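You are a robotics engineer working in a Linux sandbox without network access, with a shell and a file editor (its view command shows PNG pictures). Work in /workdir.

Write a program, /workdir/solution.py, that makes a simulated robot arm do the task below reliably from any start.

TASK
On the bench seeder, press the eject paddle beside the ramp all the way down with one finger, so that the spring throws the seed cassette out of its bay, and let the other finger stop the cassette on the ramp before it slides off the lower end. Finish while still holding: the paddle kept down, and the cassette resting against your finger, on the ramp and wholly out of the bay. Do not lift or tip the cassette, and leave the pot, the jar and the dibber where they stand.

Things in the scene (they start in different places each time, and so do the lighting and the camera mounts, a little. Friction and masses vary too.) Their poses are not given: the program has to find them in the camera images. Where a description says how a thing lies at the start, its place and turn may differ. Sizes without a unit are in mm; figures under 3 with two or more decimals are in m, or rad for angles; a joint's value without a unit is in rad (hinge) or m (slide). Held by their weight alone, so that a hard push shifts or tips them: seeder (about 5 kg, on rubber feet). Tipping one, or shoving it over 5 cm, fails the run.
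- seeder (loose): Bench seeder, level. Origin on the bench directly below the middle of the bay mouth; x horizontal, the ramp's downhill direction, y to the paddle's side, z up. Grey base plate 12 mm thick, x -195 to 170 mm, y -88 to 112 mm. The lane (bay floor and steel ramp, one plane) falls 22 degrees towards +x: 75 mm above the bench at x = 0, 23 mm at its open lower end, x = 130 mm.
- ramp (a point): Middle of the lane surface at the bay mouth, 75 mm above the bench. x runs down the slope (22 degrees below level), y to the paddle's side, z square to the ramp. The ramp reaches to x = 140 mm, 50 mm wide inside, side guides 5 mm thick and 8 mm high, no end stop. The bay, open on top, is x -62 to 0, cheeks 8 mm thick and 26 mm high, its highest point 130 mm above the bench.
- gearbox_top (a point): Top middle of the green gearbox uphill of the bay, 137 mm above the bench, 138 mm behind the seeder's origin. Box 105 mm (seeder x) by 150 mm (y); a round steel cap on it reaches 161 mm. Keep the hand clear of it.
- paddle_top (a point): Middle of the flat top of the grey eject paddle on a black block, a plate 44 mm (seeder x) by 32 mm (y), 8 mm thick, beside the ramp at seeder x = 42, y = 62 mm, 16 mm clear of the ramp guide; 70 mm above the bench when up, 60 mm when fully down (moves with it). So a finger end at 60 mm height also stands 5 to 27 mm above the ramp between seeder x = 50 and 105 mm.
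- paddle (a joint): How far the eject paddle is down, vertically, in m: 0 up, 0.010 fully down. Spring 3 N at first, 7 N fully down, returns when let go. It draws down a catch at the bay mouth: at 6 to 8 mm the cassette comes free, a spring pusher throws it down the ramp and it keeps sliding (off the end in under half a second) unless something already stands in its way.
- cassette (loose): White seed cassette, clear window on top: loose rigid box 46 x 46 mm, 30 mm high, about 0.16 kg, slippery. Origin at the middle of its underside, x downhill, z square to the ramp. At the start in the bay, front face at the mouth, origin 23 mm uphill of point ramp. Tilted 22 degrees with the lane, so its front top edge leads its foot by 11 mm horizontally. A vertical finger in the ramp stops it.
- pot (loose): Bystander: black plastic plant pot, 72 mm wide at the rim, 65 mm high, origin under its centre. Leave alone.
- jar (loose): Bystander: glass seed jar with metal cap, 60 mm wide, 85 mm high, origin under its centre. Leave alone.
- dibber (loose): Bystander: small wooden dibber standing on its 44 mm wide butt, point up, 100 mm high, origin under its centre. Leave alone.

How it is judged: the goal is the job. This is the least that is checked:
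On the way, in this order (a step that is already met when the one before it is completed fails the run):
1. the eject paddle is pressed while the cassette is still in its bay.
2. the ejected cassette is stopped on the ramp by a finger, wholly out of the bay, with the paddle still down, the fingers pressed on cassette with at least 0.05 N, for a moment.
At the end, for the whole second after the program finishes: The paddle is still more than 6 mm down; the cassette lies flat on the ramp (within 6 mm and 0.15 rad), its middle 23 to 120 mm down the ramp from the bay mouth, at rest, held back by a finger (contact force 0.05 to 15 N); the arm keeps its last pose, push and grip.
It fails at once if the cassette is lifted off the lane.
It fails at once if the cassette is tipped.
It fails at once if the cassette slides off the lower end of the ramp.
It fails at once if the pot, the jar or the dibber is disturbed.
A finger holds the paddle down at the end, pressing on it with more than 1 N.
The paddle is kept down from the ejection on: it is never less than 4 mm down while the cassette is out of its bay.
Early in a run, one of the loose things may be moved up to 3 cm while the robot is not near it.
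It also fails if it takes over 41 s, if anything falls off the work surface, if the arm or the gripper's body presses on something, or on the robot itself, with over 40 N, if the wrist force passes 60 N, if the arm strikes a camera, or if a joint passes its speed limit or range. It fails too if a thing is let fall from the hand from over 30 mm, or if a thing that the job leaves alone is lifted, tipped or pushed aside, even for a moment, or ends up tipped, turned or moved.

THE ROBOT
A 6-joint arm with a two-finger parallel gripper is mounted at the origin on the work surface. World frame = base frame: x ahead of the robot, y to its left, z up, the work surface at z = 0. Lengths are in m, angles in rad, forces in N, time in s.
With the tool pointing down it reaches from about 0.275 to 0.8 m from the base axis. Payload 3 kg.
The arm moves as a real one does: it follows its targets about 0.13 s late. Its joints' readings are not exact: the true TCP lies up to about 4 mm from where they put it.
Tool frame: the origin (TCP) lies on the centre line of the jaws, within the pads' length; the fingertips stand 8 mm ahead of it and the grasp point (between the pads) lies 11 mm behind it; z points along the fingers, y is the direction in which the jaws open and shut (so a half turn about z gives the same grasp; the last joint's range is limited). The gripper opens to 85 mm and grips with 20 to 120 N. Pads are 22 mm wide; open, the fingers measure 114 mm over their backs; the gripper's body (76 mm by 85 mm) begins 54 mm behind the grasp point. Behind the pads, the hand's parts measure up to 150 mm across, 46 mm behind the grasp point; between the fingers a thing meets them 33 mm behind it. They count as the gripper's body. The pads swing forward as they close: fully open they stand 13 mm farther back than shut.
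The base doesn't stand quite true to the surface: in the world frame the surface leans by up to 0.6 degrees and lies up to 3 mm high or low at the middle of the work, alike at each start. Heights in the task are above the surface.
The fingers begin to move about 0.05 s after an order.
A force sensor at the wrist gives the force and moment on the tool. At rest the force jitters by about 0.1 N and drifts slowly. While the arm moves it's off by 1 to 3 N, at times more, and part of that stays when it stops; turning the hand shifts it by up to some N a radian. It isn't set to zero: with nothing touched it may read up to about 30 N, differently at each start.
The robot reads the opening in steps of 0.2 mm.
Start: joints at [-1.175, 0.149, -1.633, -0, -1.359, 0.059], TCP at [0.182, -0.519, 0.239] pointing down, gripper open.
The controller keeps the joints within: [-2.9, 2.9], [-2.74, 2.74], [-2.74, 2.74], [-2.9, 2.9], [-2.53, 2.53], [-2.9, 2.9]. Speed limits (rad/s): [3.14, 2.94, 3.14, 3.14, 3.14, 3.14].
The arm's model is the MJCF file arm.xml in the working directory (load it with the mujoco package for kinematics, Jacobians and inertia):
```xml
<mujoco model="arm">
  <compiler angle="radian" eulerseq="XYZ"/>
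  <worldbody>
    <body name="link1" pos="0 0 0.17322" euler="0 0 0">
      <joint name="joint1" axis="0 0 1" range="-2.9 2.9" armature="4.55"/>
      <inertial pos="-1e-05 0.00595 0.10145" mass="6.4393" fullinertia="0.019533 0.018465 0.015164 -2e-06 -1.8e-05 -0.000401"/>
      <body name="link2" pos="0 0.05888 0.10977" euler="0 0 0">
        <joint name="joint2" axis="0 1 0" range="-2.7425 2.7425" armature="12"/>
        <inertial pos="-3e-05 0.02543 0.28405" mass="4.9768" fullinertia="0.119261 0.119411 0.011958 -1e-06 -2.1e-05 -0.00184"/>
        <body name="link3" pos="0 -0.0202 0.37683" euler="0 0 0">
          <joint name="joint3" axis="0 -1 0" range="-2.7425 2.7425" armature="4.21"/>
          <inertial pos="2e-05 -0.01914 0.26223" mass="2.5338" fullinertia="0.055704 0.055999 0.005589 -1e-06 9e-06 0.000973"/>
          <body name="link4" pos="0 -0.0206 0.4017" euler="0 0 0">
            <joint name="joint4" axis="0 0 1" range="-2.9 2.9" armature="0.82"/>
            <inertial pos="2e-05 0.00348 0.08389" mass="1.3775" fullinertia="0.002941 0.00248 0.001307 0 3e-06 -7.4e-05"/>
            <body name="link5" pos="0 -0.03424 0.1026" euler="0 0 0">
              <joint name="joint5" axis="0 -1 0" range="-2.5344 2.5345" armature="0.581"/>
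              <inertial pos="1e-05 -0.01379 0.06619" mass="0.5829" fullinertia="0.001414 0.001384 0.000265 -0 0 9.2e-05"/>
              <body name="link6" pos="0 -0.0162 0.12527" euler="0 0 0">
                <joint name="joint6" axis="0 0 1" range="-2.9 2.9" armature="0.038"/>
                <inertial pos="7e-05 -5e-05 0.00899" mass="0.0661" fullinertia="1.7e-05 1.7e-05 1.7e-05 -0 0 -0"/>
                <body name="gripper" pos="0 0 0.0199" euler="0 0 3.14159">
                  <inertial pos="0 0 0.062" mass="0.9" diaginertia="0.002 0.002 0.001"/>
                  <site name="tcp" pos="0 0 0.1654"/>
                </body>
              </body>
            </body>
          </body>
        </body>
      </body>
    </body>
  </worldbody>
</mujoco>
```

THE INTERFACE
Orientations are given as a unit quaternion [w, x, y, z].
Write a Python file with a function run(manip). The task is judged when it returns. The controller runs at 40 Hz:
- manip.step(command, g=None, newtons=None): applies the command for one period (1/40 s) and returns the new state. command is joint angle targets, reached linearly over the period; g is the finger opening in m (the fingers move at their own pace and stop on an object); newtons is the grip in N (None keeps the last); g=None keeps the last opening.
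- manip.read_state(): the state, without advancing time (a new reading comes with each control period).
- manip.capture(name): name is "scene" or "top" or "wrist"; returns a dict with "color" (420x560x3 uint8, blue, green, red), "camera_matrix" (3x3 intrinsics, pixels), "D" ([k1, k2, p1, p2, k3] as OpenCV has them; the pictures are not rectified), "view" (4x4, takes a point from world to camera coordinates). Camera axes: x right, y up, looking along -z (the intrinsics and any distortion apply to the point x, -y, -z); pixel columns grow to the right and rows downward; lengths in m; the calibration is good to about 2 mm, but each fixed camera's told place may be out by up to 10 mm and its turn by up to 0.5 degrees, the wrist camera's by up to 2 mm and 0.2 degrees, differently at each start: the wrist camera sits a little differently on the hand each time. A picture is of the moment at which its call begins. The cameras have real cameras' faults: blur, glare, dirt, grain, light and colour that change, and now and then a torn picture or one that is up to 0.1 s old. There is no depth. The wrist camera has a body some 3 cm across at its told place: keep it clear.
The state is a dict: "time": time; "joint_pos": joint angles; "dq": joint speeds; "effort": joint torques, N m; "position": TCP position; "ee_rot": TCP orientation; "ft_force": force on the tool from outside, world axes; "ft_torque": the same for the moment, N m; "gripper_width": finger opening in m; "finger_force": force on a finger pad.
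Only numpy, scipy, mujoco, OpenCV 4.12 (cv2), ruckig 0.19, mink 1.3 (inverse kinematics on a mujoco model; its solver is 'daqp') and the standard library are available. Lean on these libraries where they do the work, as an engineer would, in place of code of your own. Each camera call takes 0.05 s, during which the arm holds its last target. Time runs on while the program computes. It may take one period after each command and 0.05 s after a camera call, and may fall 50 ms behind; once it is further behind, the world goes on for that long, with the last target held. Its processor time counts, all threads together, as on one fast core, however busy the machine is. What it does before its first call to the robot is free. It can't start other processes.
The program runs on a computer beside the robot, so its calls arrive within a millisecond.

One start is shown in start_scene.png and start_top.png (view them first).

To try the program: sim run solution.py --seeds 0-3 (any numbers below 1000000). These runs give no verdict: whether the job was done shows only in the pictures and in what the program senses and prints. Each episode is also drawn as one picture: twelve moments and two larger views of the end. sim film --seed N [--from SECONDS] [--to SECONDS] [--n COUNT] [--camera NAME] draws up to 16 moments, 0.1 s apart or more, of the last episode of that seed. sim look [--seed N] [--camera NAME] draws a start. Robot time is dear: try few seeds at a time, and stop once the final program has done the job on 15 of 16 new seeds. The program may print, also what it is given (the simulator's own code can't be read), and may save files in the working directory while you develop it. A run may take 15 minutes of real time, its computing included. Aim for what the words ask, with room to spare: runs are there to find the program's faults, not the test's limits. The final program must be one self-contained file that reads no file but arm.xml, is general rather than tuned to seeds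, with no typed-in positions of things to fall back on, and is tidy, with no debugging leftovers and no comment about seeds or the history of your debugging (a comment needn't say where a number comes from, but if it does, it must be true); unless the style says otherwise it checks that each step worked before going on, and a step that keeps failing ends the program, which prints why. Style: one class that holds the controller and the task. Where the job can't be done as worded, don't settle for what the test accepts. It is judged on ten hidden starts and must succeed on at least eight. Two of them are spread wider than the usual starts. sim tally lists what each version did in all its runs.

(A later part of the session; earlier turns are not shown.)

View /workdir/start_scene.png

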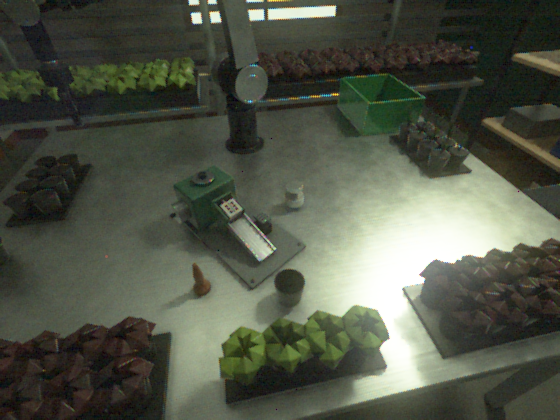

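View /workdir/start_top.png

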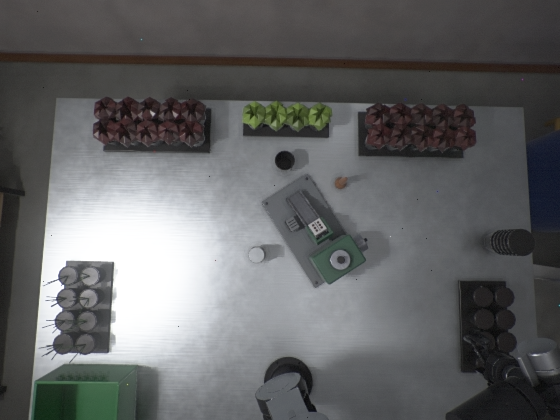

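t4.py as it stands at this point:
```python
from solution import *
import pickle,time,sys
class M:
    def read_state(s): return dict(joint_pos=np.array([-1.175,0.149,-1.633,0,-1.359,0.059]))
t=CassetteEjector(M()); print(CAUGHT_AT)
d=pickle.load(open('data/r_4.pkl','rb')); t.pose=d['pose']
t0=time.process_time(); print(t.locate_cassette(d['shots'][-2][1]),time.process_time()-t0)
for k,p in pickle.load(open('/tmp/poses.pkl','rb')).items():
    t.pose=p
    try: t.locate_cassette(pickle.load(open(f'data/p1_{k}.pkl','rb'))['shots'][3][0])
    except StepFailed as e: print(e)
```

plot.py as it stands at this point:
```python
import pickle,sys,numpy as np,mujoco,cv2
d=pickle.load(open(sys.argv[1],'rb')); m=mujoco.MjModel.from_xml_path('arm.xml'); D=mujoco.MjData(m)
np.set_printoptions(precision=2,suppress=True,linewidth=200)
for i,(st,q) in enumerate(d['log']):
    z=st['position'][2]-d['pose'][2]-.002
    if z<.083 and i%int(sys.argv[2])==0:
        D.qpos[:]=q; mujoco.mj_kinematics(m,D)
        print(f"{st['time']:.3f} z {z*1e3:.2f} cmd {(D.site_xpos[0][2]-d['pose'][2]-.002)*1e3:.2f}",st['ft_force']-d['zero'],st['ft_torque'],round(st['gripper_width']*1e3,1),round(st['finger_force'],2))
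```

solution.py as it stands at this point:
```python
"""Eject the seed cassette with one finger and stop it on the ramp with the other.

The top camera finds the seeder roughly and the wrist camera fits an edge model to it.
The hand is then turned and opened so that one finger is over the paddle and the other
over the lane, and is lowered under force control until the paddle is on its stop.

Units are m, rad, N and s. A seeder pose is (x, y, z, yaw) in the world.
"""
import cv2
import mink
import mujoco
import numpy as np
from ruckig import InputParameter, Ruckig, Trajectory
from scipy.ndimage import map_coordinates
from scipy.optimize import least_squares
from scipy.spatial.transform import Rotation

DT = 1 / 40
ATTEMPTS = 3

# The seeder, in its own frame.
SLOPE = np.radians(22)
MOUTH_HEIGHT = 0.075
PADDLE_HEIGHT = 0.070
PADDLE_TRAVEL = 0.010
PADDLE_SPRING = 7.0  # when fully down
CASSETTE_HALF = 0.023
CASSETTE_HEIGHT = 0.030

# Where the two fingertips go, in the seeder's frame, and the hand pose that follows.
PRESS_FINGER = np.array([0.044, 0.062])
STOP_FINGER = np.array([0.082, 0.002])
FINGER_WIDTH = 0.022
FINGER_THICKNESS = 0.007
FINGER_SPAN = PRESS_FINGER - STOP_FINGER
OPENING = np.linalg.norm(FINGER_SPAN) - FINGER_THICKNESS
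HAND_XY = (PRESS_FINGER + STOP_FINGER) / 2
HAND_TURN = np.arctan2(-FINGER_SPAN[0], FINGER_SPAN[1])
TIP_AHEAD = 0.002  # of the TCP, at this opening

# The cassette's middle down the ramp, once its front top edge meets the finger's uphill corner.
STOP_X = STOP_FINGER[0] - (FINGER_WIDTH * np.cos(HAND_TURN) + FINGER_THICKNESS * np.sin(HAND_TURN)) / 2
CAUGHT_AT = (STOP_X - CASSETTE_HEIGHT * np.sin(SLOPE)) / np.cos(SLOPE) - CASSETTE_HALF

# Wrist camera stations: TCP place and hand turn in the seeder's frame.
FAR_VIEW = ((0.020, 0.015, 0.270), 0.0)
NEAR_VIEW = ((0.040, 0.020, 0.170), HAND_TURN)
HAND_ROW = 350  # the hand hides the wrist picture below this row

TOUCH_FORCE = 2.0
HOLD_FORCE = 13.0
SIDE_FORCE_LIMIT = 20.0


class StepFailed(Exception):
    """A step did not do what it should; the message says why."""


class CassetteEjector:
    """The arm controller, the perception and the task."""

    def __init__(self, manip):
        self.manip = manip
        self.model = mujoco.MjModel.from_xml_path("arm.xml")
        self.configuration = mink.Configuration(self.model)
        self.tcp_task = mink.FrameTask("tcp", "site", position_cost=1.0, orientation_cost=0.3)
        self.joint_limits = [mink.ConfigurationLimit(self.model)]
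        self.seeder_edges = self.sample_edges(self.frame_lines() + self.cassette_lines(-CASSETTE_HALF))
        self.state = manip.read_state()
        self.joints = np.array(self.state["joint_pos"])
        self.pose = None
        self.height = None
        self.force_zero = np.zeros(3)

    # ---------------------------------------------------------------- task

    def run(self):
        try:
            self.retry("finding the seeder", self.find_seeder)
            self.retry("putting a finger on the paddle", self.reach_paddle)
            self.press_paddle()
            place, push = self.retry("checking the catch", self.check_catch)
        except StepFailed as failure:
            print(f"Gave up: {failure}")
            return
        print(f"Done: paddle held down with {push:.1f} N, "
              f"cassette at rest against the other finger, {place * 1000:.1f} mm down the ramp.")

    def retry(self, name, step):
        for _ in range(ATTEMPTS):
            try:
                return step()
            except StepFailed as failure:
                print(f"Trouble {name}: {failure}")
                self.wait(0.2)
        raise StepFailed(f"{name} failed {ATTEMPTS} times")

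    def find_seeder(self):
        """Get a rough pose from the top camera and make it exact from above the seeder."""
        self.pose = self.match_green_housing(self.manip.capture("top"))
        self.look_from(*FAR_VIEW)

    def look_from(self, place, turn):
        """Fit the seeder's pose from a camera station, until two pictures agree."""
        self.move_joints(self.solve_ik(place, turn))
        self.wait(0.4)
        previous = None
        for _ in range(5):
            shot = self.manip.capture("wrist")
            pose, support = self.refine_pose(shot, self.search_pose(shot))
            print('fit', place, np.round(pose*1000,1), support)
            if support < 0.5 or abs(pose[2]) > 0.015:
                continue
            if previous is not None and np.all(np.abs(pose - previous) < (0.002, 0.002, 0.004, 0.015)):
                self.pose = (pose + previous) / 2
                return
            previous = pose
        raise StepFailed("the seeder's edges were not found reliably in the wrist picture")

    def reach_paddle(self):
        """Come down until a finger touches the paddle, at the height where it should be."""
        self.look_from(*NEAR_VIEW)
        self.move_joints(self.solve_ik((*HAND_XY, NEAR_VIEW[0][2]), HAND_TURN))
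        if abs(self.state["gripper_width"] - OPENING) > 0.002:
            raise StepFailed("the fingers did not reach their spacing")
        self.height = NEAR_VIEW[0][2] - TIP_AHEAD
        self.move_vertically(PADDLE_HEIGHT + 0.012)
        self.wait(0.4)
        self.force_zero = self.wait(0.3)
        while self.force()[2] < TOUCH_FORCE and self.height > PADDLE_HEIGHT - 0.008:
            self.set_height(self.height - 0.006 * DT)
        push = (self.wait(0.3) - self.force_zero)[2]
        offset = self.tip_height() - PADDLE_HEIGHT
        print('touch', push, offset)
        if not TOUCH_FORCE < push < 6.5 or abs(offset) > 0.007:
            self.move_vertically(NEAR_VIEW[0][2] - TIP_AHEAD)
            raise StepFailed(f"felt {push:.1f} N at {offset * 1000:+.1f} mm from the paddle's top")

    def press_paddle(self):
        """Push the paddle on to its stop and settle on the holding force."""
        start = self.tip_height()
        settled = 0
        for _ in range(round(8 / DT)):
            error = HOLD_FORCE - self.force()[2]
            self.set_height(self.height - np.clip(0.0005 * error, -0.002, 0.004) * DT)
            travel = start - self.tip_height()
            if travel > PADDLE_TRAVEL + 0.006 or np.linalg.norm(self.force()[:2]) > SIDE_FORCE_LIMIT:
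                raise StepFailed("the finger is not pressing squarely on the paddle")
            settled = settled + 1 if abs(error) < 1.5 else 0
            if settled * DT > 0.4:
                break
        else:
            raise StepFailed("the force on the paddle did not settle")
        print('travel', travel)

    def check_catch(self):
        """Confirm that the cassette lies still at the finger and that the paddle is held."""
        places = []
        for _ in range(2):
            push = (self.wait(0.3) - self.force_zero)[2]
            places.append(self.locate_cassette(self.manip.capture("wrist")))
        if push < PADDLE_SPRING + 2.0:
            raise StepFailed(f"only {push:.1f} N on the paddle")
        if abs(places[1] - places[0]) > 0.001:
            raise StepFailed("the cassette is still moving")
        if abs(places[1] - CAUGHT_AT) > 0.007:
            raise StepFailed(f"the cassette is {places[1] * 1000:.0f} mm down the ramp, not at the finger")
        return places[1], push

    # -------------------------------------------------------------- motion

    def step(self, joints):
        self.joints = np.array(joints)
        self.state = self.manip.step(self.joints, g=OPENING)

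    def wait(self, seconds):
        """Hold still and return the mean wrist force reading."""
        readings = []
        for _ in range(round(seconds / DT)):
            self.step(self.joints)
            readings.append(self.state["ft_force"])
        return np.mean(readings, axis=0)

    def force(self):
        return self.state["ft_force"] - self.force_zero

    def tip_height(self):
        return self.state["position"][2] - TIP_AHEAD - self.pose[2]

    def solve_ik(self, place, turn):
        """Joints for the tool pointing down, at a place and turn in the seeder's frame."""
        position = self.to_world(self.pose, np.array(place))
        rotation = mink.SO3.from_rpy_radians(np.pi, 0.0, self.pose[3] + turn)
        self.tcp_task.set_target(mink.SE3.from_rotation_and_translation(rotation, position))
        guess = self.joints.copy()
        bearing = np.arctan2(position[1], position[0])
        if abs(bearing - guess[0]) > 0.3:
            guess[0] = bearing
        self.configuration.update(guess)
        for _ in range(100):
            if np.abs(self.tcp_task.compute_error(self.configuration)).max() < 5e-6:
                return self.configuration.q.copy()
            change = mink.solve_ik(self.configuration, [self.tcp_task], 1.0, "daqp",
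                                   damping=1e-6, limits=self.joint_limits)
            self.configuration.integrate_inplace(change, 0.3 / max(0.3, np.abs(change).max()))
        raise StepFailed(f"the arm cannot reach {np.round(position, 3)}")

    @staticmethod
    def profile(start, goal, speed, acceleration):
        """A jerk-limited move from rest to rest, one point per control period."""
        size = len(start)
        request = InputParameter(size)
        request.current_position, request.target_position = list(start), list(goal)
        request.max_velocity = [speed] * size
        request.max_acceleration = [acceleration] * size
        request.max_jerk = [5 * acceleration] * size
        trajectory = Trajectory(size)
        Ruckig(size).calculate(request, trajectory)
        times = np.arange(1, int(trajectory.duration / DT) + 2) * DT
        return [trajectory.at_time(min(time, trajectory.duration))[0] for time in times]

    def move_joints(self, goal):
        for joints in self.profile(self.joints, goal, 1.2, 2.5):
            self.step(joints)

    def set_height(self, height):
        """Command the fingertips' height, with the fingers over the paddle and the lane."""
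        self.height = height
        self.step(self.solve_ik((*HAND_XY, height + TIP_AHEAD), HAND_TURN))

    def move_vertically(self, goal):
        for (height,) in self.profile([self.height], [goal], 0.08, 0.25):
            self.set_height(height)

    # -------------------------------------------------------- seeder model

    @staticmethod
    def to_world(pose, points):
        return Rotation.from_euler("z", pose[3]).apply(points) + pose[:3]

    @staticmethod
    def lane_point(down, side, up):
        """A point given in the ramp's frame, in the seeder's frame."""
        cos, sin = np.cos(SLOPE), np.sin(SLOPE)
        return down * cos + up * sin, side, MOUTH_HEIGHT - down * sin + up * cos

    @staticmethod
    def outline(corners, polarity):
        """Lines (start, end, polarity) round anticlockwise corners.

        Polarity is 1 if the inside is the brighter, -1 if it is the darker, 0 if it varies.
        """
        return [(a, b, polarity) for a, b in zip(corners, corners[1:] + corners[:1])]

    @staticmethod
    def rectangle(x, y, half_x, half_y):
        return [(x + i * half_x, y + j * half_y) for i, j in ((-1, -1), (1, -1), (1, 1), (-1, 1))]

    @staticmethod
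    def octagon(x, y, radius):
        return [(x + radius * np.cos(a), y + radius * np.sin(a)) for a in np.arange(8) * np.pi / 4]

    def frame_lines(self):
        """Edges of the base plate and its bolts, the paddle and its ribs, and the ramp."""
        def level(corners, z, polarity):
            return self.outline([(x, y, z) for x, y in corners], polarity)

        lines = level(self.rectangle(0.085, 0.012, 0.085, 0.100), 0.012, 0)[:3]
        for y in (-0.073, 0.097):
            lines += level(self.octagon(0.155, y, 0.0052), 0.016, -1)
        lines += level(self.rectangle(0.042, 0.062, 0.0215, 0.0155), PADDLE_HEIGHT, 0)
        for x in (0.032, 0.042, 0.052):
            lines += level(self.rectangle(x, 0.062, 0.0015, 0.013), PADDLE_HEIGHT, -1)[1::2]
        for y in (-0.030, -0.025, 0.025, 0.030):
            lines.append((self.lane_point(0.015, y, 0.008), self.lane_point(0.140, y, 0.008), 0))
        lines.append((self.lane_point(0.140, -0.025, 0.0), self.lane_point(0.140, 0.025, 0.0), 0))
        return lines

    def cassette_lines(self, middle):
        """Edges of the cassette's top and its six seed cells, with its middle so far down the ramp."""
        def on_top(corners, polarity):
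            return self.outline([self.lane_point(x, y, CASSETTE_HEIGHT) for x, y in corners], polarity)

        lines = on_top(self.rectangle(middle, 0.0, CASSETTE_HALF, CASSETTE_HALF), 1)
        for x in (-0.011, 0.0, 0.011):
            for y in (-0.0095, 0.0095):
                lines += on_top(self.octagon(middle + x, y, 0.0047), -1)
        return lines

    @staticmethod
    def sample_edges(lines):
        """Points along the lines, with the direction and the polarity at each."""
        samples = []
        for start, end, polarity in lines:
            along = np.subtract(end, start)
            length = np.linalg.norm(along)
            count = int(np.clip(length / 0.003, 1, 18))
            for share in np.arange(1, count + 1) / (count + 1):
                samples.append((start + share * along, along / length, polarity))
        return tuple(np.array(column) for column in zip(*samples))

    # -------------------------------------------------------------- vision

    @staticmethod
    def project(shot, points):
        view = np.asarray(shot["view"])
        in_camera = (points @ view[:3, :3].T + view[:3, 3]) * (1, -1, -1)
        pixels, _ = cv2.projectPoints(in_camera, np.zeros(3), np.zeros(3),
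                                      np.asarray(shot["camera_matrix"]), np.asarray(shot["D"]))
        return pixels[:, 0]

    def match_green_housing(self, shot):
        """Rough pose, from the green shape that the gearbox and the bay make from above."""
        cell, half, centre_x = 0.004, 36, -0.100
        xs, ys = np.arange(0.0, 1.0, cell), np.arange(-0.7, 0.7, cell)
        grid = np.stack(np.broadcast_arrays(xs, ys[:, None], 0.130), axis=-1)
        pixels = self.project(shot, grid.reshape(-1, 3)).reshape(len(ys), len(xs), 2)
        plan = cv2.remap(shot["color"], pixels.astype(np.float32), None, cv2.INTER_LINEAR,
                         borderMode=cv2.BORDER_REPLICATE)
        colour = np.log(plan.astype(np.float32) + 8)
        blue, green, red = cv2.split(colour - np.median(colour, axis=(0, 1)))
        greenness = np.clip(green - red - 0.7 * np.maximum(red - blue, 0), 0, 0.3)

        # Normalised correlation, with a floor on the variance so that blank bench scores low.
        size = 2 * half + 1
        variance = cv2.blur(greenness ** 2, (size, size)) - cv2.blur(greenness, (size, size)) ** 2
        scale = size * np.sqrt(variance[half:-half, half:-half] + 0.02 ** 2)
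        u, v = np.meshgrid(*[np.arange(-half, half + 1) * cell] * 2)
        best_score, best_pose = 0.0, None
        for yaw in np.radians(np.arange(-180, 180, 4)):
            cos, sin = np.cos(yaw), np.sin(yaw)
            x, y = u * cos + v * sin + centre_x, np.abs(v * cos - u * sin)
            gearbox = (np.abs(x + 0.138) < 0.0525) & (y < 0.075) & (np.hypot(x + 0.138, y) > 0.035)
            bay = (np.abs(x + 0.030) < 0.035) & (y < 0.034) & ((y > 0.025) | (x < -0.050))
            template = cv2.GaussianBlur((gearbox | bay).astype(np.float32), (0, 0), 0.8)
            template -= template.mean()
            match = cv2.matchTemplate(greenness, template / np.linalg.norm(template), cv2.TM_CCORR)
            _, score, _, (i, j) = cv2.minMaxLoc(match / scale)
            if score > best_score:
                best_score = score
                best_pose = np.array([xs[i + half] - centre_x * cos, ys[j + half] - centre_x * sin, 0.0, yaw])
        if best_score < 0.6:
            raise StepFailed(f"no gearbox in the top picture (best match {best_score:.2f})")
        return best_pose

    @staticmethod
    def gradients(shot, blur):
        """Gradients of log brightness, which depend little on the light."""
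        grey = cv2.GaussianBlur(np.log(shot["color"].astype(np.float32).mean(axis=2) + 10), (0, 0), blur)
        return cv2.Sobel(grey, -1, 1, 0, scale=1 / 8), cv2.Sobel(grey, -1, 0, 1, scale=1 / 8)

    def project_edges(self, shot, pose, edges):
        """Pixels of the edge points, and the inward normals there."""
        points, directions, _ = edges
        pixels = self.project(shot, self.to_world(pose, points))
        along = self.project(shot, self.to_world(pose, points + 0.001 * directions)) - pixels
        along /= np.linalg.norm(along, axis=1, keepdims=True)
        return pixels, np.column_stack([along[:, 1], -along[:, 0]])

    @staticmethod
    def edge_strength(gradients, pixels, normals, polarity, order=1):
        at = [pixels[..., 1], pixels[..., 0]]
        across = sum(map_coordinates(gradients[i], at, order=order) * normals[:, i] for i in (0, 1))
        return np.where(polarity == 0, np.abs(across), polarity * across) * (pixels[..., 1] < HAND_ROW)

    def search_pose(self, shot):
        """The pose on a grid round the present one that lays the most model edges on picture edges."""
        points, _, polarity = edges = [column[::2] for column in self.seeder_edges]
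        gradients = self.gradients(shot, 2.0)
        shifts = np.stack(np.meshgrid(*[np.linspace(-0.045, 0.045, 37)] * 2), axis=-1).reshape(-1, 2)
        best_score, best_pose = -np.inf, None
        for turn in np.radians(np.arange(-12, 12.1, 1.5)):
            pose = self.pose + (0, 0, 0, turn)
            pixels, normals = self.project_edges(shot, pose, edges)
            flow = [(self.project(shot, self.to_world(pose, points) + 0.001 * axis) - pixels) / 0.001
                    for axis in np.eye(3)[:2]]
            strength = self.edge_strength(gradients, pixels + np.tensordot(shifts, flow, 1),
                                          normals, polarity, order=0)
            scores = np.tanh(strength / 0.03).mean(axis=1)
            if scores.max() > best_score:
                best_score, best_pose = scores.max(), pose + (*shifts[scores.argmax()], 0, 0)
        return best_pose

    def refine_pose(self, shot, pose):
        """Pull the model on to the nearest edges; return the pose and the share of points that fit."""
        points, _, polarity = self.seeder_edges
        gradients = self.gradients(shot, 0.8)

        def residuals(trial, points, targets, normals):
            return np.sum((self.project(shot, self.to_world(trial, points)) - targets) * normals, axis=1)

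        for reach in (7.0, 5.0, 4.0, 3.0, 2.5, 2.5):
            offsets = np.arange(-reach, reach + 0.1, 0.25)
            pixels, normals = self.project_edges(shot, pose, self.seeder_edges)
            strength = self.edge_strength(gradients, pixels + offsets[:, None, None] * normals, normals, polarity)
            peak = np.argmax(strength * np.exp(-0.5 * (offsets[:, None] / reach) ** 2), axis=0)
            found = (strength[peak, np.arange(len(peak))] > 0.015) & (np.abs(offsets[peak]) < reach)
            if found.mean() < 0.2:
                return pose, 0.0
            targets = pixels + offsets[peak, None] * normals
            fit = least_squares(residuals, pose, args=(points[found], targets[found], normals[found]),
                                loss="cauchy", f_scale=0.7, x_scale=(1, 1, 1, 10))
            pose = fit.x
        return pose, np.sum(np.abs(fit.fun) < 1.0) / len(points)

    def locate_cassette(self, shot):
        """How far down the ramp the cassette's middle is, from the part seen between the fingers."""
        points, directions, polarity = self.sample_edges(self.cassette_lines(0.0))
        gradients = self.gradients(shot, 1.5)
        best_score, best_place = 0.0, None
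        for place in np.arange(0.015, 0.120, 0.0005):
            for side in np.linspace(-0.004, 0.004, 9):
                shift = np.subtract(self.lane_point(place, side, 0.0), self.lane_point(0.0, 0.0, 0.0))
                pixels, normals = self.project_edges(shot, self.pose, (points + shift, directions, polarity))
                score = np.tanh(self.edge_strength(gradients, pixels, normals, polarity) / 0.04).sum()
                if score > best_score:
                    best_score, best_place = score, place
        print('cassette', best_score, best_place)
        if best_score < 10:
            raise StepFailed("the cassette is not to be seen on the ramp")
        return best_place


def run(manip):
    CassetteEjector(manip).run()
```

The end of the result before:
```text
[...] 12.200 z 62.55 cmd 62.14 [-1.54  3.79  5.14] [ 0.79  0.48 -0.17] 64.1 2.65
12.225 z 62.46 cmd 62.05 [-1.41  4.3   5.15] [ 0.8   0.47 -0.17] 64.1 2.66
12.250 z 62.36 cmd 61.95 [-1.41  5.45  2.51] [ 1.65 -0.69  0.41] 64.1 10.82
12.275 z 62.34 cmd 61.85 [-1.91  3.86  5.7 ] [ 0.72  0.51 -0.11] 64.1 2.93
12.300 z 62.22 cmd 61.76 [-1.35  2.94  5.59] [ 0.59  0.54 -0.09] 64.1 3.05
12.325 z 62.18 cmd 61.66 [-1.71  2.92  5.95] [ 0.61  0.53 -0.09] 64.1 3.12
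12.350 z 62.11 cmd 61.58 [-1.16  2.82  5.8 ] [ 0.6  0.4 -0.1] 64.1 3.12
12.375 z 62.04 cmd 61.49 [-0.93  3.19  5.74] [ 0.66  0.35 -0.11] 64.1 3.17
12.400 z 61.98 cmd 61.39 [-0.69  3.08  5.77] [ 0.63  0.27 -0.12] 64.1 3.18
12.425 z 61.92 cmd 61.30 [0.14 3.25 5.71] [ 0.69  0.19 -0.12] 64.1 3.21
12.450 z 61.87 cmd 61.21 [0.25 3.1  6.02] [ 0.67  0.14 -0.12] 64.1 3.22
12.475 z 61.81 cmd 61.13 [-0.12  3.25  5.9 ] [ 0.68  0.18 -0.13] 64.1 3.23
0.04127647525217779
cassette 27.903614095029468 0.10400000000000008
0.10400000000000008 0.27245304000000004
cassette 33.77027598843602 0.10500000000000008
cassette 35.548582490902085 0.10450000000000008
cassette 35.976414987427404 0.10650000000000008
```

```bash
cd /workdir; python - <<'E'
s=open('solution.py').read()
s=s.replace('''                score = np.tanh(self.edge_strength(gradients, pixels, normals, polarity) / 0.04).sum()
''','''                votes = np.tanh(self.edge_strength(gradients, pixels, normals, polarity) / 0.04)
                # The outline alone also fits the ramp's end, so the seed cells must fit too.
                outline, cells = np.maximum([votes[polarity > 0].sum(), votes[polarity < 0].sum()], 0)
                score = np.sqrt(outline * cells)
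''')
s=s.replace("if score > best_score:\n                    best_score, best_place = score, place","if score > best_score:\n                    best_score, best_place = score, place; dbg=(outline,cells,side)").replace("best_score, best_place)\n","best_score, best_place, dbg)\n")
open('solution.py','w').write(s)
E
python t4.py
```

View /workdir/pics/part_0_14.png

```text
0.04127647525217779
cassette 11.541683935511715 0.04200000000000002 (np.float64(16.679420491076268), np.float64(7.986516566239141), np.float64(0.001))
0.04200000000000002 0.2892467129999998
cassette 12.299248628310139 0.019000000000000003 (np.float64(18.19791092170915), np.float64(8.312575958404649), np.float64(-0.001))
cassette 8.655053092610817 0.04600000000000003 (np.float64(21.531916755154136), np.float64(3.479018839229942), np.float64(0.0))
the cassette is not to be seen on the ramp
cassette 11.783446372234406 0.10650000000000008 (np.float64(16.424119612381936), np.float64(8.454006161928293), np.float64(-0.003))
```

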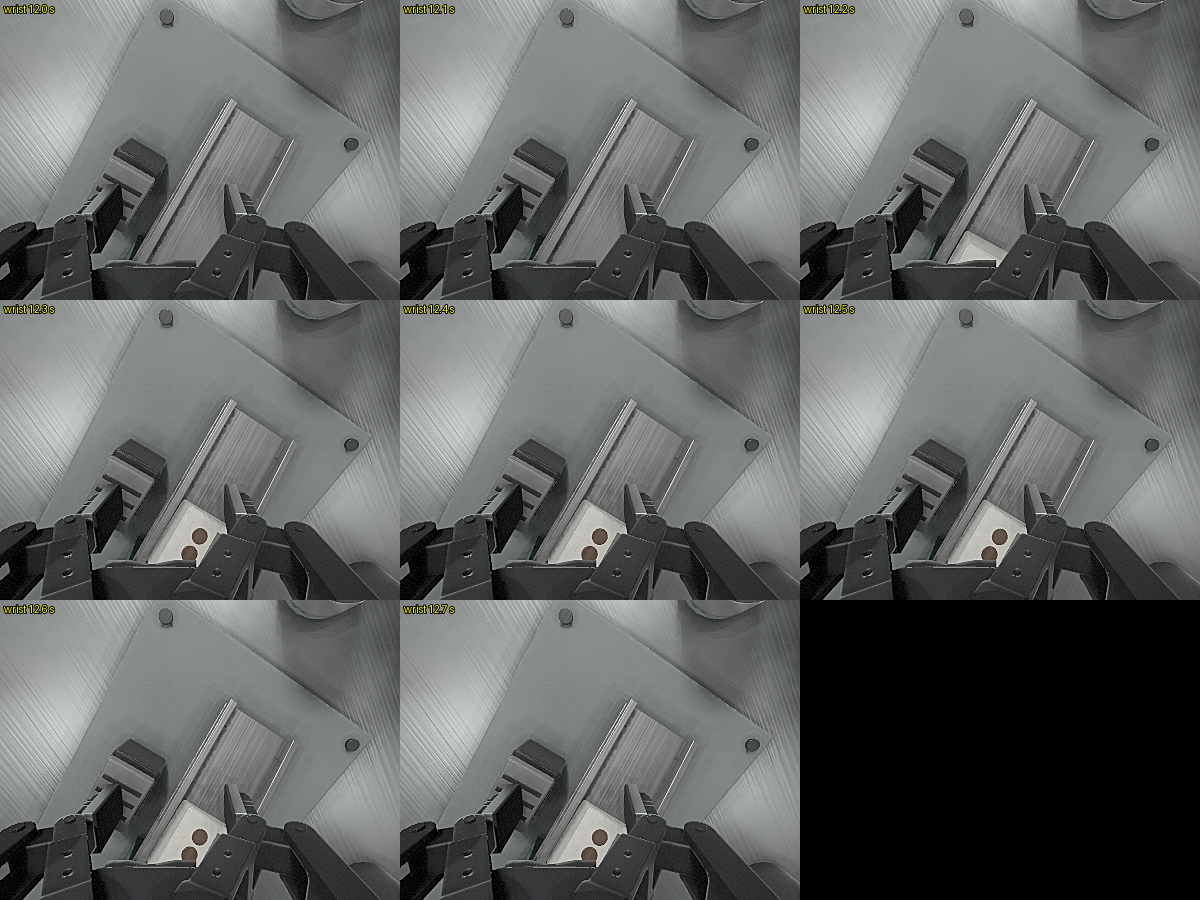

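```bash
cd /workdir; python - <<'E'
s=open('solution.py').read()
a=s.index("    def locate_cassette"); b=s.index("\ndef run(manip)")
s=s[:a]+'''    def locate_cassette(self, shot):
        """How far down the ramp the cassette's middle is.

        Between the fingers only a front corner shows: a dark seed cell with white ahead of it.
        """
        cell = 0.0005
        downs, sides = np.arange(0.020, 0.140, cell), np.arange(-0.001, 0.025, cell)
        plane = self.lane_point(*np.broadcast_arrays(downs, sides[:, None], CASSETTE_HEIGHT))
        blue = self.rectify(shot, self.to_world(self.pose, np.stack(plane, axis=-1)))[..., 0]
        down, side = np.meshgrid(np.arange(-11, 19), np.arange(-10, 19))
        template = (np.hypot(down, side) * cell > SEED_CELL_RADIUS).astype(np.float32)
        match = cv2.matchTemplate(blue, cv2.GaussianBlur(template, (0, 0), 1.0), cv2.TM_CCOEFF_NORMED)
        _, score, _, (i, _) = cv2.minMaxLoc(match)
        print('cassette', score, downs[i - down[0, 0]] - SEED_CELL_PITCH)
        if score < 0.75:
            raise StepFailed(f"the cassette is not to be seen on the ramp (best match {score:.2f})")
        return downs[i - down[0, 0]] - SEED_CELL_PITCH

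'''+s[b:]
s=s.replace('''CASSETTE_HEIGHT = 0.030
''','''CASSETTE_HEIGHT = 0.030
SEED_CELL_PITCH = 0.011
SEED_CELL_RADIUS = 0.0043
''')
s=s.replace('''        return Rotation.from_euler("z", pose[3]).apply(points) + pose[:3]''','''        return points @ Rotation.from_euler("z", pose[3]).as_matrix().T + pose[:3]''')
s=s.replace('''        grid = np.stack(np.broadcast_arrays(xs, ys[:, None], 0.130), axis=-1)
        pixels = self.project(shot, grid.reshape(-1, 3)).reshape(len(ys), len(xs), 2)
        plan = cv2.remap(shot["color"], pixels.astype(np.float32), None, cv2.INTER_LINEAR,
                         borderMode=cv2.BORDER_REPLICATE)
        colour = np.log(plan.astype(np.float32) + 8)
''','''        plane = np.stack(np.broadcast_arrays(xs, ys[:, None], 0.130), axis=-1)
        colour = np.log(self.rectify(shot, plane) + 8)
''')
s=s.replace('''    def match_green_housing''','''    def rectify(self, shot, grid):
        """The picture's colours at a grid of world points."""
        pixels = self.project(shot, grid.reshape(-1, 3)).reshape(*grid.shape[:2], 2)
        return cv2.remap(shot["color"].astype(np.float32), pixels.astype(np.float32), None,
                         cv2.INTER_LINEAR, borderMode=cv2.BORDER_REPLICATE)

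    def match_green_housing''')
a=s.index("    def cassette_lines"); b=s.index("    @staticmethod\n    def sample_edges")
s=s[:a]+'''    def cassette_lines(self):
        """Edges of the cassette's top and its six seed cells, with the cassette in the bay."""
        def on_top(corners, polarity):
            return self.outline([self.lane_point(x - CASSETTE_HALF, y, CASSETTE_HEIGHT)
                                 for x, y in corners], polarity)

        lines = on_top(self.rectangle(0.0, 0.0, CASSETTE_HALF, CASSETTE_HALF), 1)
        for x in (-SEED_CELL_PITCH, 0.0, SEED_CELL_PITCH):
            for y in (-0.0095, 0.0095):
                lines += on_top(self.octagon(x, y, SEED_CELL_RADIUS), -1)
        return lines

'''+s[b:]
s=s.replace("self.cassette_lines(-CASSETTE_HALF)","self.cassette_lines()")
s=s.replace('''        return [(x + radius * np.cos(a), y + radius * np.sin(a)) for a in np.arange(8) * np.pi / 4]''','''        """Corners of the octagon whose sides touch the given circle."""
        reach = radius / np.cos(np.pi / 8)
        return [(x + reach * np.cos(a), y + reach * np.sin(a)) for a in np.arange(8) * np.pi / 4]''').replace("0.155, y, 0.0052","0.155, y, 0.0048")
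open('solution.py','w').write(s)
E
python t4.py;  cat solution.py wrap.txt > dev.py; sim run dev.py --seeds 11,19,23,32
```

```text
0.04127647525217779
cassette 0.9918972253799438 0.041000000000000036
0.041000000000000036 0.0051290240000000376
cassette 0.5355801582336426 0.11950000000000009
the cassette is not to be seen on the ramp (best match 0.54)
cassette 0.5654541850090027 0.09100000000000008
the cassette is not to be seen on the ramp (best match 0.57)
cassette 0.5230618715286255 0.08350000000000007
the cassette is not to be seen on the ramp (best match 0.52)
seed 11: ran (15.67 s, 1.17 s of it while the program computed)
  peaks (forces smoothed over 0.04 s; joint_speed as a share of its limit): {'wrist_N': 13.64, 'joint_speed': 0.38}
  printed:
    fit (0.02, 0.015, 0.27) [ 5.428e+02  9.320e+01 -5.000e-01 -6.662e+02] 0.8784530386740331
    fit (0.02, 0.015, 0.27) [ 542.9   93.3   -0.9 -666.3] 0.9005524861878453
    fit (0.04, 0.02, 0.17) [ 5.429e+02  9.150e+01 -2.000e-01 -6.650e+02] 0.8287292817679558
    fit (0.04, 0.02, 0.17) [ 5.429e+02  9.150e+01 -2.000e-01 -6.647e+02] 0.8232044198895028
    touch 3.176728290524801 0.00010719044987246573
    travel 0.009640926206506202
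    cassette 0.9668892621994019 0.040000000000000036
    cassette 0.962978720664978 0.040000000000000036
    Done: paddle held down with 13.0 N, cassette at rest against the other finger, 40.0 mm down the ramp.
    data/r_7.pkl
seed 19: ran (16.02 s, 1.14 s of it while the program computed)
  peaks (forces smoothed over 0.04 s; joint_speed as a share of its limit): {'wrist_N': 13.57, 'joint_speed': 0.38}
  printed:
    fit (0.02, 0.015, 0.27) [ 492.   208.4    1.5 -624.8] 0.8259668508287292
    fit (0.02, 0.015, 0.27) [ 491.8  208.4    0.7 -624.1] 0.850828729281768
    fit (0.04, 0.02, 0.17) [ 4.909e+02  2.081e+02  5.000e-01 -6.229e+02] 0.8149171270718232
    fit (0.04, 0.02, 0.17) [ 4.909e+02  2.080e+02  5.000e-01 -6.226e+02] 0.8121546961325967
    touch 2.9581830820872623 -0.001097273436637472
    travel 0.00959433293546267
    cassette 0.9036300778388977 0.040500000000000036
    cassette 0.9105950593948364 0.040500000000000036
    Done: paddle held down with 13.0 N, cassette at rest against the other finger, 40.5 mm down the ramp.
    data/r_8.pkl
seed 23: ran (16.13 s, 1.06 s of it while the program computed)
  peaks (forces smoothed over 0.04 s; joint_speed as a share of its limit): {'wrist_N': 13.53, 'joint_speed': 0.38}
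  printed:
    fit (0.02, 0.015, 0.27) [ 591.2  133.9    1.2 -548.2] 0.8480662983425414
    fit (0.02, 0.015, 0.27) [ 591.2  134.     1.  -548.9] 0.8756906077348067
    fit (0.04, 0.02, 0.17) [ 591.2  132.6    2.  -547.4] 0.8038674033149171
    fit (0.04, 0.02, 0.17) [ 591.2  132.6    2.  -547.3] 0.8204419889502762
    touch 3.039475802703511 -0.002414320243721693
    travel 0.009700588562335077
    cassette 0.9119762182235718 0.04150000000000004
    cassette 0.9117032289505005 0.04150000000000004
    Done: paddle held down with 13.0 N, cassette at rest against the other finger, 41.5 mm down the ramp.
    data/r_6.pkl
seed 32: ran (13.82 s, 1.12 s of it while the program computed)
  peaks (forces smoothed over 0.04 s; joint_speed as a share of its limit): {'wrist_N': 9.15, 'joint_speed': 0.38}
  printed:
    fit (0.02, 0.015, 0.27) [ 465.4  102.7    1.4 -254. ] 0.8895027624309392
    fit (0.02, 0.015, 0.27) [ 465.4  102.7    1.5 -254.3] 0.8867403314917127
    fit (0.04, 0.02, 0.17) [ 465.3  102.1    1.7 -254.1] 0.7983425414364641
    fit (0.04, 0.02, 0.17) [ 465.3  102.1    1.7 -254.2] 0.8011049723756906
    touch 2.980322475264072 -0.0017252665812000634
    Gave up: the finger is not pressing squarely on the paddle
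    data/r_5.pkl
seed 11 drawn, picture: /workdir/pics/film_9_11.png
seed 19 drawn, picture: /workdir/pics/film_9_19.png
seed 23 drawn, picture: /workdir/pics/film_9_23.png
seed 32 drawn, picture: /workdir/pics/film_9_32.png
4 run
```

```bash
cd /workdir; python plot.py data/r_5.pkl 1 | tail -45; for k in 6 7 8; do python plot.py data/r_$k.pkl 1 | tail -1; done
```

View /workdir/pics/film_9_32.png

```text
11.417 z 66.12 cmd 65.45 [-2.18 -0.59  4.24] [-0.    0.4   0.08] 64.1 1.96
11.442 z 65.95 cmd 65.35 [-0.41 -0.79  4.13] [0.07 0.15 0.02] 64.1 1.99
11.467 z 65.77 cmd 65.25 [-0.92 -0.51  4.36] [0.06 0.19 0.03] 64.1 2.03
11.492 z 65.60 cmd 65.15 [-0.91 -0.3   4.25] [0.05 0.2  0.03] 64.1 2.06
11.517 z 65.46 cmd 65.05 [-0.69 -0.26  3.8 ] [0.07 0.13 0.02] 64.1 2.09
11.542 z 65.34 cmd 64.95 [-0.62 -0.08  4.25] [0.07 0.12 0.01] 64.1 2.11
11.567 z 65.25 cmd 64.85 [-0.65 -0.27  4.26] [0.07 0.13 0.01] 64.1 2.13
11.592 z 65.17 cmd 64.75 [-0.63 -0.45  4.39] [0.07 0.13 0.02] 64.1 2.14
11.617 z 65.09 cmd 64.65 [-0.68 -0.52  4.38] [0.07 0.13 0.02] 64.1 2.16
11.642 z 65.01 cmd 64.55 [-0.91 -0.22  4.52] [0.07 0.15 0.02] 64.1 2.17
11.667 z 64.93 cmd 64.45 [-0.54 -0.26  4.69] [0.07 0.16 0.02] 64.1 2.19
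11.692 z 64.84 cmd 64.35 [-0.71 -0.08  4.59] [0.07 0.16 0.02] 64.1 2.21
11.717 z 64.75 cmd 64.25 [-0.59 -0.26  4.73] [0.06 0.16 0.02] 64.1 2.23
11.742 z 64.66 cmd 64.15 [-0.82 -0.69  4.24] [0.06 0.16 0.02] 64.1 2.25
11.767 z 64.55 cmd 64.05 [-0.84 -0.37  4.65] [0.05 0.16 0.02] 64.1 2.27
11.792 z 64.45 cmd 63.95 [-0.91 -0.69  4.73] [0.07 0.16 0.02] 64.1 2.29
11.817 z 64.36 cmd 63.85 [-0.95 -0.51  4.49] [0.06 0.16 0.03] 64.1 2.31
11.842 z 64.26 cmd 63.75 [-0.93 -0.47  4.73] [0.06 0.17 0.02] 64.1 2.33
11.867 z 64.16 cmd 63.65 [-0.99 -0.56  4.87] [0.06 0.17 0.02] 64.1 2.35
11.892 z 64.06 cmd 63.55 [-1.11 -0.86  4.87] [0.06 0.17 0.02] 64.1 2.36
11.917 z 63.96 cmd 63.45 [-0.87 -0.56  4.79] [0.06 0.17 0.03] 64.1 2.38
11.942 z 63.86 cmd 63.35 [-1.21 -0.66  4.89] [0.06 0.17 0.03] 64.1 2.4
11.967 z 63.76 cmd 63.25 [-1.02 -0.48  4.61] [0.06 0.18 0.03] 64.1 2.42
11.992 z 63.67 cmd 63.15 [-1.09 -0.5   4.71] [0.07 0.19 0.03] 64.1 2.44
12.017 z 63.57 cmd 63.05 [-0.89 -0.73  4.96] [0.07 0.18 0.03] 64.1 2.46
12.042 z 63.47 cmd 62.95 [-1.06 -0.6   5.01] [0.06 0.18 0.03] 64.1 2.48
12.067 z 63.37 cmd 62.85 [-0.89 -0.73  4.78] [0.06 0.18 0.02] 64.1 2.5
12.092 z 63.27 cmd 62.75 [-1.38 -0.51  5.1 ] [0.06 0.18 0.03] 64.1 2.52
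12.117 z 63.17 cmd 62.65 [-1.19 -0.43  5.32] [0.06 0.19 0.03] 64.1 2.54
12.142 z 63.07 cmd 62.56 [-0.89 -0.56  4.96] [0.06 0.2  0.03] 64.1 2.56
12.167 z 62.97 cmd 62.46 [-0.89 -0.69  5.49] [0.06 0.19 0.03] 64.1 2.58
12.192 z 62.87 cmd 62.36 [-0.97 -0.37  5.53] [0.06 0.19 0.02] 64.1 2.6
12.217 z 62.78 cmd 62.27 [-1.05 -0.76  5.57] [0.05 0.2  0.03] 64.1 2.62
12.242 z 62.68 cmd 62.18 [-1.13 -0.55  5.61] [0.06 0.2  0.03] 64.1 2.64
12.267 z 62.59 cmd 62.08 [-0.96 -0.7   5.56] [0.05 0.2  0.03] 64.1 2.66
12.292 z 62.50 cmd 61.99 [-0.99 -0.65  5.36] [0.06 0.21 0.03] 64.1 2.67
12.317 z 62.40 cmd 61.89 [-1.01 -0.98  5.46] [0.06 0.21 0.03] 64.1 2.69
12.342 z 62.31 cmd 61.80 [-0.94 -0.84  5.42] [0.06 0.21 0.02] 64.1 2.71
12.367 z 62.22 cmd 61.71 [-0.95 -0.94  5.  ] [0.02 0.2  0.03] 64.1 2.43
12.392 z 62.11 cmd 61.61 [-0.87 -0.53  5.35] [0.06 0.19 0.03] 64.1 2.59
12.417 z 62.01 cmd 61.51 [-0.88 -1.01  5.27] [0.05 0.18 0.03] 64.1 2.6
12.442 z 61.92 cmd 61.41 [-1.   -0.68  5.46] [0.04 0.21 0.03] 64.1 2.62
12.467 z 61.82 cmd 61.32 [-1.03 -0.6   5.35] [0.04 0.2  0.02] 64.1 2.64
12.492 z 61.73 cmd 61.22 [-0.81 -0.83  5.44] [0.03 0.2  0.03] 64.1 2.66
12.517 z 61.67 cmd 61.13 [22.09 -9.49  0.8 ] [-1.09 -3.26  0.91] 64.1 13.64
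14.783 z 57.88 cmd 56.88 [-3.24 -1.02 13.26] [0.2  0.57 0.48] 64.1 6.75
14.317 z 60.46 cmd 59.53 [-2.88 -1.84 12.85] [-0.    0.52  0.17] 64.1 6.73
14.667 z 59.31 cmd 58.47 [-2.74 -2.34 12.94] [0.07 0.58 0.21] 64.1 6.62
```

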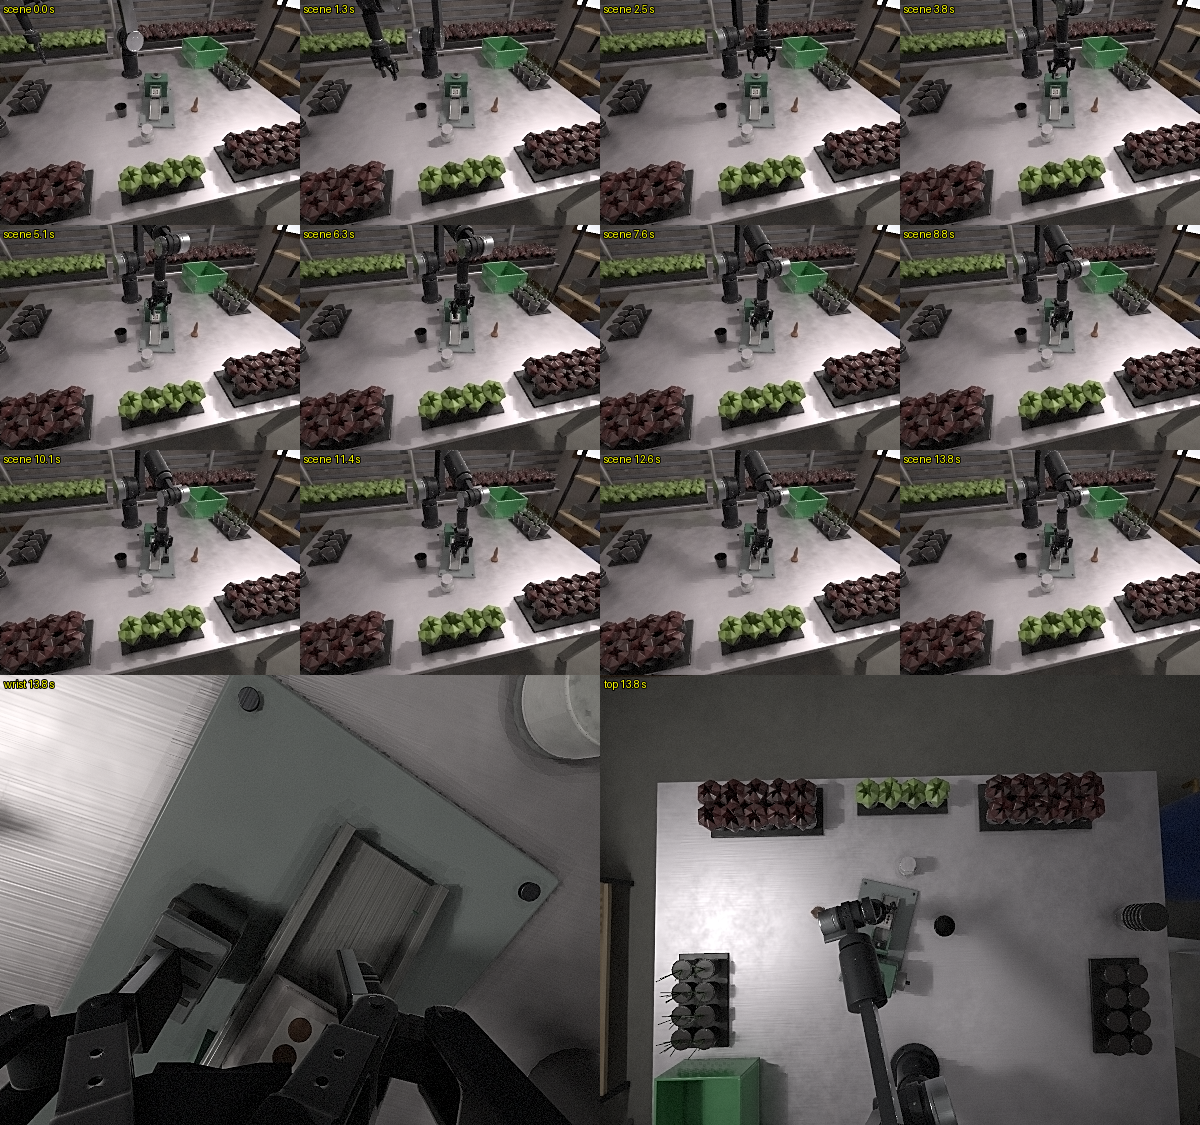

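```bash
cd /workdir; python - <<'E'
s=open('solution.py').read()
a=s.index("    def find_seeder"); b=s.index("    def check_catch")
s=s[:a]+'''    def find_seeder(self):
        """Get a rough pose from the top camera and make it exact from above the seeder."""
        self.move_joints(self.home)  # out of the top camera's way
        self.pose = self.match_green_housing(self.manip.capture("top"))
        self.look_from(*FAR_VIEW)

    def look_from(self, place, turn):
        """Fit the seeder's pose from a camera station, until two pictures agree."""
        self.move_joints(self.solve_ik(place, turn))
        self.wait(0.4)
        previous = None
        for _ in range(5):
            shot = self.manip.capture("wrist")
            pose, support = self.refine_pose(shot, self.search_pose(shot))
            if support < 0.5 or abs(pose[2]) > 0.015:
                continue
            if previous is not None and np.all(np.abs(pose - previous) < (0.002, 0.002, 0.004, 0.015)):
                self.pose = (pose + previous) / 2
                return
            previous = pose
        raise StepFailed("the seeder's edges were not found reliably in the wrist picture")

    def reach_paddle(self):
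        """Bring one finger on to the paddle and the other into the lane, or else rise again."""
        self.look_from(*NEAR_VIEW)
        self.height = CLEAR_HEIGHT
        self.move_joints(self.solve_ik((*HAND_XY, self.height + TIP_AHEAD), HAND_TURN))
        if abs(self.state["gripper_width"] - OPENING) > 0.002:
            raise StepFailed("the fingers did not reach their spacing")
        try:
            self.descend(PADDLE_HEIGHT + 0.012)
            self.check_alignment()
            self.touch_paddle()
        except StepFailed:
            for height in self.vertical_path(CLEAR_HEIGHT):
                self.set_height(height)
            raise

    def descend(self, goal):
        self.force_zero = self.wait(0.2)
        for height in self.vertical_path(goal):
            self.set_height(height)
            if np.linalg.norm(self.force()) > BUMP_FORCE:
                raise StepFailed("the hand met something on the way down")
        self.wait(0.4)

    def check_alignment(self):
        """The ejection cannot be undone, so make sure that the seeder is where the fingers expect it."""
        for _ in range(3):
            pose, support = self.refine_pose(self.manip.capture("wrist"), self.pose)
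            spot = np.array([*HAND_XY, PADDLE_HEIGHT])
            miss = np.linalg.norm((self.to_world(pose, spot) - self.to_world(self.pose, spot))[:2])
            if support > 0.25 and miss < 0.004:
                return
            self.wait(0.1)
        raise StepFailed("the fingers are not lined up with the paddle and the lane")

    def touch_paddle(self):
        """Creep down until the paddle's spring is felt, at the height where it should be."""
        self.force_zero = self.wait(0.3)
        while self.steady_force()[2] < TOUCH_FORCE and self.height > PADDLE_HEIGHT - 0.008:
            self.set_height(self.height - 0.006 * DT)
        push = (self.wait(0.3) - self.force_zero)[2]
        offset = self.tip_height() - PADDLE_HEIGHT
        if not TOUCH_FORCE < push < PADDLE_SPRING or abs(offset) > 0.007:
            raise StepFailed(f"felt {push:.1f} N at {offset * 1000:+.1f} mm from the paddle's top")

    def press_paddle(self):
        """Push the paddle on to its stop and settle on the holding force."""
        start = self.tip_height()
        settled = 0.0
        for _ in range(round(8 / DT)):
            error = HOLD_FORCE - self.force()[2]
            self.set_height(self.height - np.clip(0.0005 * error, -0.002, 0.004) * DT)
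            travel = start - self.tip_height()
            if travel > PADDLE_TRAVEL + 0.005:
                raise StepFailed("the finger went past the paddle's stop")
            if np.linalg.norm(self.steady_force()[:2]) > SIDE_FORCE_LIMIT:
                raise StepFailed("the hand is jammed sideways")
            settled = settled + DT if abs(error) < 1.5 else 0.0
            if settled > 0.4:
                if travel < PADDLE_TRAVEL - 0.003:
                    raise StepFailed(f"the paddle stopped after only {travel * 1000:.1f} mm")
                return
        raise StepFailed("the force on the paddle did not settle")

'''+s[b:]
s=s.replace('''    def move_vertically(self, goal):
        for (height,) in self.profile([self.height], [goal], 0.08, 0.25):
            self.set_height(height)
''','''    def vertical_path(self, goal):
        return [height for (height,) in self.profile([self.height], [goal], 0.06, 0.25)]
''')
s=s.replace('''g=OPENING)
''','''g=OPENING)
        self.recent_forces.append(self.state["ft_force"])
''').replace('''    def tip_height''','''    def steady_force(self):
        """The wrist force without brief spikes, such as the cassette's impact."""
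        return np.median(self.recent_forces, axis=0) - self.force_zero

    def tip_height''')
s=s.replace('''        self.joints = np.array(self.state["joint_pos"])
''','''        self.home = np.array(self.state["joint_pos"])
        self.joints = self.home
''').replace('''        self.force_zero = np.zeros(3)
''','''        self.force_zero = np.zeros(3)
        self.recent_forces = deque(maxlen=5)
''').replace("import cv2\n","from collections import deque\n\nimport cv2\n")
s=s.replace('''NEAR_VIEW = ((0.040, 0.020, 0.170), HAND_TURN)''','''NEAR_VIEW = ((0.040, 0.020, CLEAR_HEIGHT + TIP_AHEAD), HAND_TURN)''').replace('''at this opening
''','''at this opening
CLEAR_HEIGHT = 0.168  # fingertips above every part of the seeder
''').replace("TOUCH_FORCE = 2.0\n","TOUCH_FORCE = 2.0\nBUMP_FORCE = 8.0\n")
s=s.replace("        print('cassette', score, downs[i - down[0, 0]] - SEED_CELL_PITCH)\n","")
open('solution.py','w').write(s)
E
cat > t5.py <<'E'
from solution import *
import pickle,sys
class M:
    def read_state(s): return dict(joint_pos=np.array([-1.175,0.149,-1.633,0,-1.359,0.059]))
t=CassetteEjector(M()); rng=np.random.default_rng(0)
for k in (4,6,7,8):
    d=pickle.load(open(f'data/r_{k}.pkl','rb')); s=[x for n,x,_ in d['shots'] if n=='wrist'][-1]
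    for dd in ([0,0,0,0],[.006,0,0,0],[0,.006,0,0],[.012,.012,0,0],[-.02,.01,0,0]):
        p0=d['pose']+dd; p,sup=t.refine_pose(s,p0); spot=np.array([*HAND_XY,.07])
        print(k,dd,round(sup,2),((t.to_world(p,spot)-t.to_world(p0,spot))*1e3).round(1))
E
python t5.py
cat > wrap.txt <<'E'

def run(manip):
    import pickle,os
    class W:
        log=[];shots=[]
        def read_state(s): return manip.read_state()
        def step(s,*a,**k):
            st=manip.step(*a,**k); s.log.append((st,np.array(a[0]))); return st
        def capture(s,n):
            r=manip.capture(n); s.shots.append((n,r,manip.read_state())); return r
    class T(CassetteEjector):
        def refine_pose(s,shot,p):
            r=super().refine_pose(shot,p); print('fit',round(s.state['time'],1),(r[0]*1e3).round(1).tolist(),round(r[1],2)); return r
    w=W(); t=T(w)
    try: t.run()
    finally:
        f=f'data/r_{len(os.listdir("data"))}_{int(abs(t.pose[0])*1e5)}.pkl'; print(f)
        pickle.dump(dict(log=w.log,shots=w.shots,pose=t.pose,zero=t.force_zero),open(f,'wb'))
E
cat solution.py wrap.txt > dev.py; sim run dev.py --seeds 32,26,40,41
```

```text
4 [0, 0, 0, 0] 0.42 [-0.  -0.5 -0.9]
4 [0.006, 0, 0, 0] 0.37 [-3.2  0.9 -3.7]
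4 [0, 0.006, 0, 0] 0.32 [ 0.4 -0.5 -3.7]
4 [0.012, 0.012, 0, 0] 0.24 [ 0.  -1.9  0. ]
4 [-0.02, 0.01, 0, 0] 0.14 [ 0.3 -0.3  2.8]
6 [0, 0, 0, 0] 0.3 [ 0.1 -0.6 -1.2]
6 [0.006, 0, 0, 0] 0.28 [-0.9 -0.  -0.4]
6 [0, 0.006, 0, 0] 0.22 [ 0.3 -2.1  2.8]
6 [0.012, 0.012, 0, 0] 0.23 [-0.4 -1.5 -1.1]
6 [-0.02, 0.01, 0, 0] 0.2 [ 1.2  0.6 -1. ]
7 [0, 0, 0, 0] 0.37 [-0.2 -0.4 -1. ]
7 [0.006, 0, 0, 0] 0.3 [-0.  1. -3.]
7 [0, 0.006, 0, 0] 0.24 [-1.6  1.8 -2.6]
7 [0.012, 0.012, 0, 0] 0.23 [-1.7  1.6 -2.4]
7 [-0.02, 0.01, 0, 0] 0.18 [ 3.9 -0.9  2.7]
8 [0, 0, 0, 0] 0.37 [-0.3 -0.5 -0.9]
8 [0.006, 0, 0, 0] 0.32 [-1.6  0.6 -4.3]
8 [0, 0.006, 0, 0] 0.22 [-2.   0.5 -2.4]
8 [0.012, 0.012, 0, 0] 0.25 [ 0.2  0.  -4. ]
8 [-0.02, 0.01, 0, 0] 0.23 [ 3.4 -0.1  2. ]
seed 32: ran (16.43 s, 1.11 s of it while the program computed)
  peaks (forces smoothed over 0.04 s; joint_speed as a share of its limit): {'wrist_N': 13.51, 'joint_speed': 0.38}
  printed:
    fit 2.5 [465.4, 102.7, 1.4, -253.9] 0.88
    fit 2.5 [465.3, 102.8, 1.2, -254.8] 0.88
    fit 4.7 [465.3, 102.1, 1.7, -254.0] 0.79
    fit 4.7 [465.3, 102.1, 1.7, -254.0] 0.81
    fit 8.3 [465.2, 101.4, 1.1, -249.9] 0.45
    Done: paddle held down with 13.1 N, cassette at rest against the other finger, 41.5 mm down the ramp.
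    data/r_9_46528.pkl
seed 26: ran (16.04 s, 1.17 s of it while the program computed)
  peaks (forces smoothed over 0.04 s; joint_speed as a share of its limit): {'wrist_N': 13.1, 'joint_speed': 0.38}
  printed:
    fit 2.1 [555.7, -144.1, 0.3, 292.6] 0.81
    fit 2.1 [555.8, -144.1, 0.2, 293.4] 0.84
    fit 4.3 [556.6, -145.4, 2.0, 298.0] 0.81
    fit 4.3 [556.6, -145.4, 2.1, 297.3] 0.8
    fit 7.9 [556.4, -146.1, 1.3, 297.0] 0.45
    Done: paddle held down with 12.9 N, cassette at rest against the other finger, 39.5 mm down the ramp.
    data/r_11_55661.pkl
seed 40: ran (15.97 s, 1.12 s of it while the program computed)
  peaks (forces smoothed over 0.04 s; joint_speed as a share of its limit): {'wrist_N': 13.56, 'joint_speed': 0.38}
  printed:
    fit 2.3 [543.6, 39.5, 0.3, -618.9] 0.86
    fit 2.3 [543.8, 39.5, 0.5, -619.6] 0.87
    fit 4.5 [542.5, 38.6, -0.2, -617.5] 0.82
    fit 4.5 [542.4, 38.7, -0.3, -617.8] 0.8
    fit 8.2 [542.6, 38.6, -0.2, -619.2] 0.46
    Done: paddle held down with 13.0 N, cassette at rest against the other finger, 40.0 mm down the ramp.
    data/r_10_54243.pkl
seed 41: ran (16.32 s, 1.07 s of it while the program computed)
  peaks (forces smoothed over 0.04 s; joint_speed as a share of its limit): {'wrist_N': 13.41, 'joint_speed': 0.38}
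  printed:
    fit 2.4 [570.9, 53.6, 0.2, 455.3] 0.91
    fit 2.4 [570.9, 53.6, 0.3, 455.3] 0.94
    fit 4.5 [571.2, 53.5, 1.5, 455.2] 0.79
    fit 4.5 [571.2, 53.5, 1.5, 455.2] 0.82
    fit 8.1 [571.0, 53.4, 1.2, 454.8] 0.46
    Done: paddle held down with 12.8 N, cassette at rest against the other finger, 42.0 mm down the ramp.
    data/r_12_57124.pkl
seed 26 drawn, picture: /workdir/pics/film_13_26.png
seed 32 drawn, picture: /workdir/pics/film_13_32.png
seed 40 drawn, picture: /workdir/pics/film_13_40.png
seed 41 drawn, picture: /workdir/pics/film_13_41.png
4 run
```

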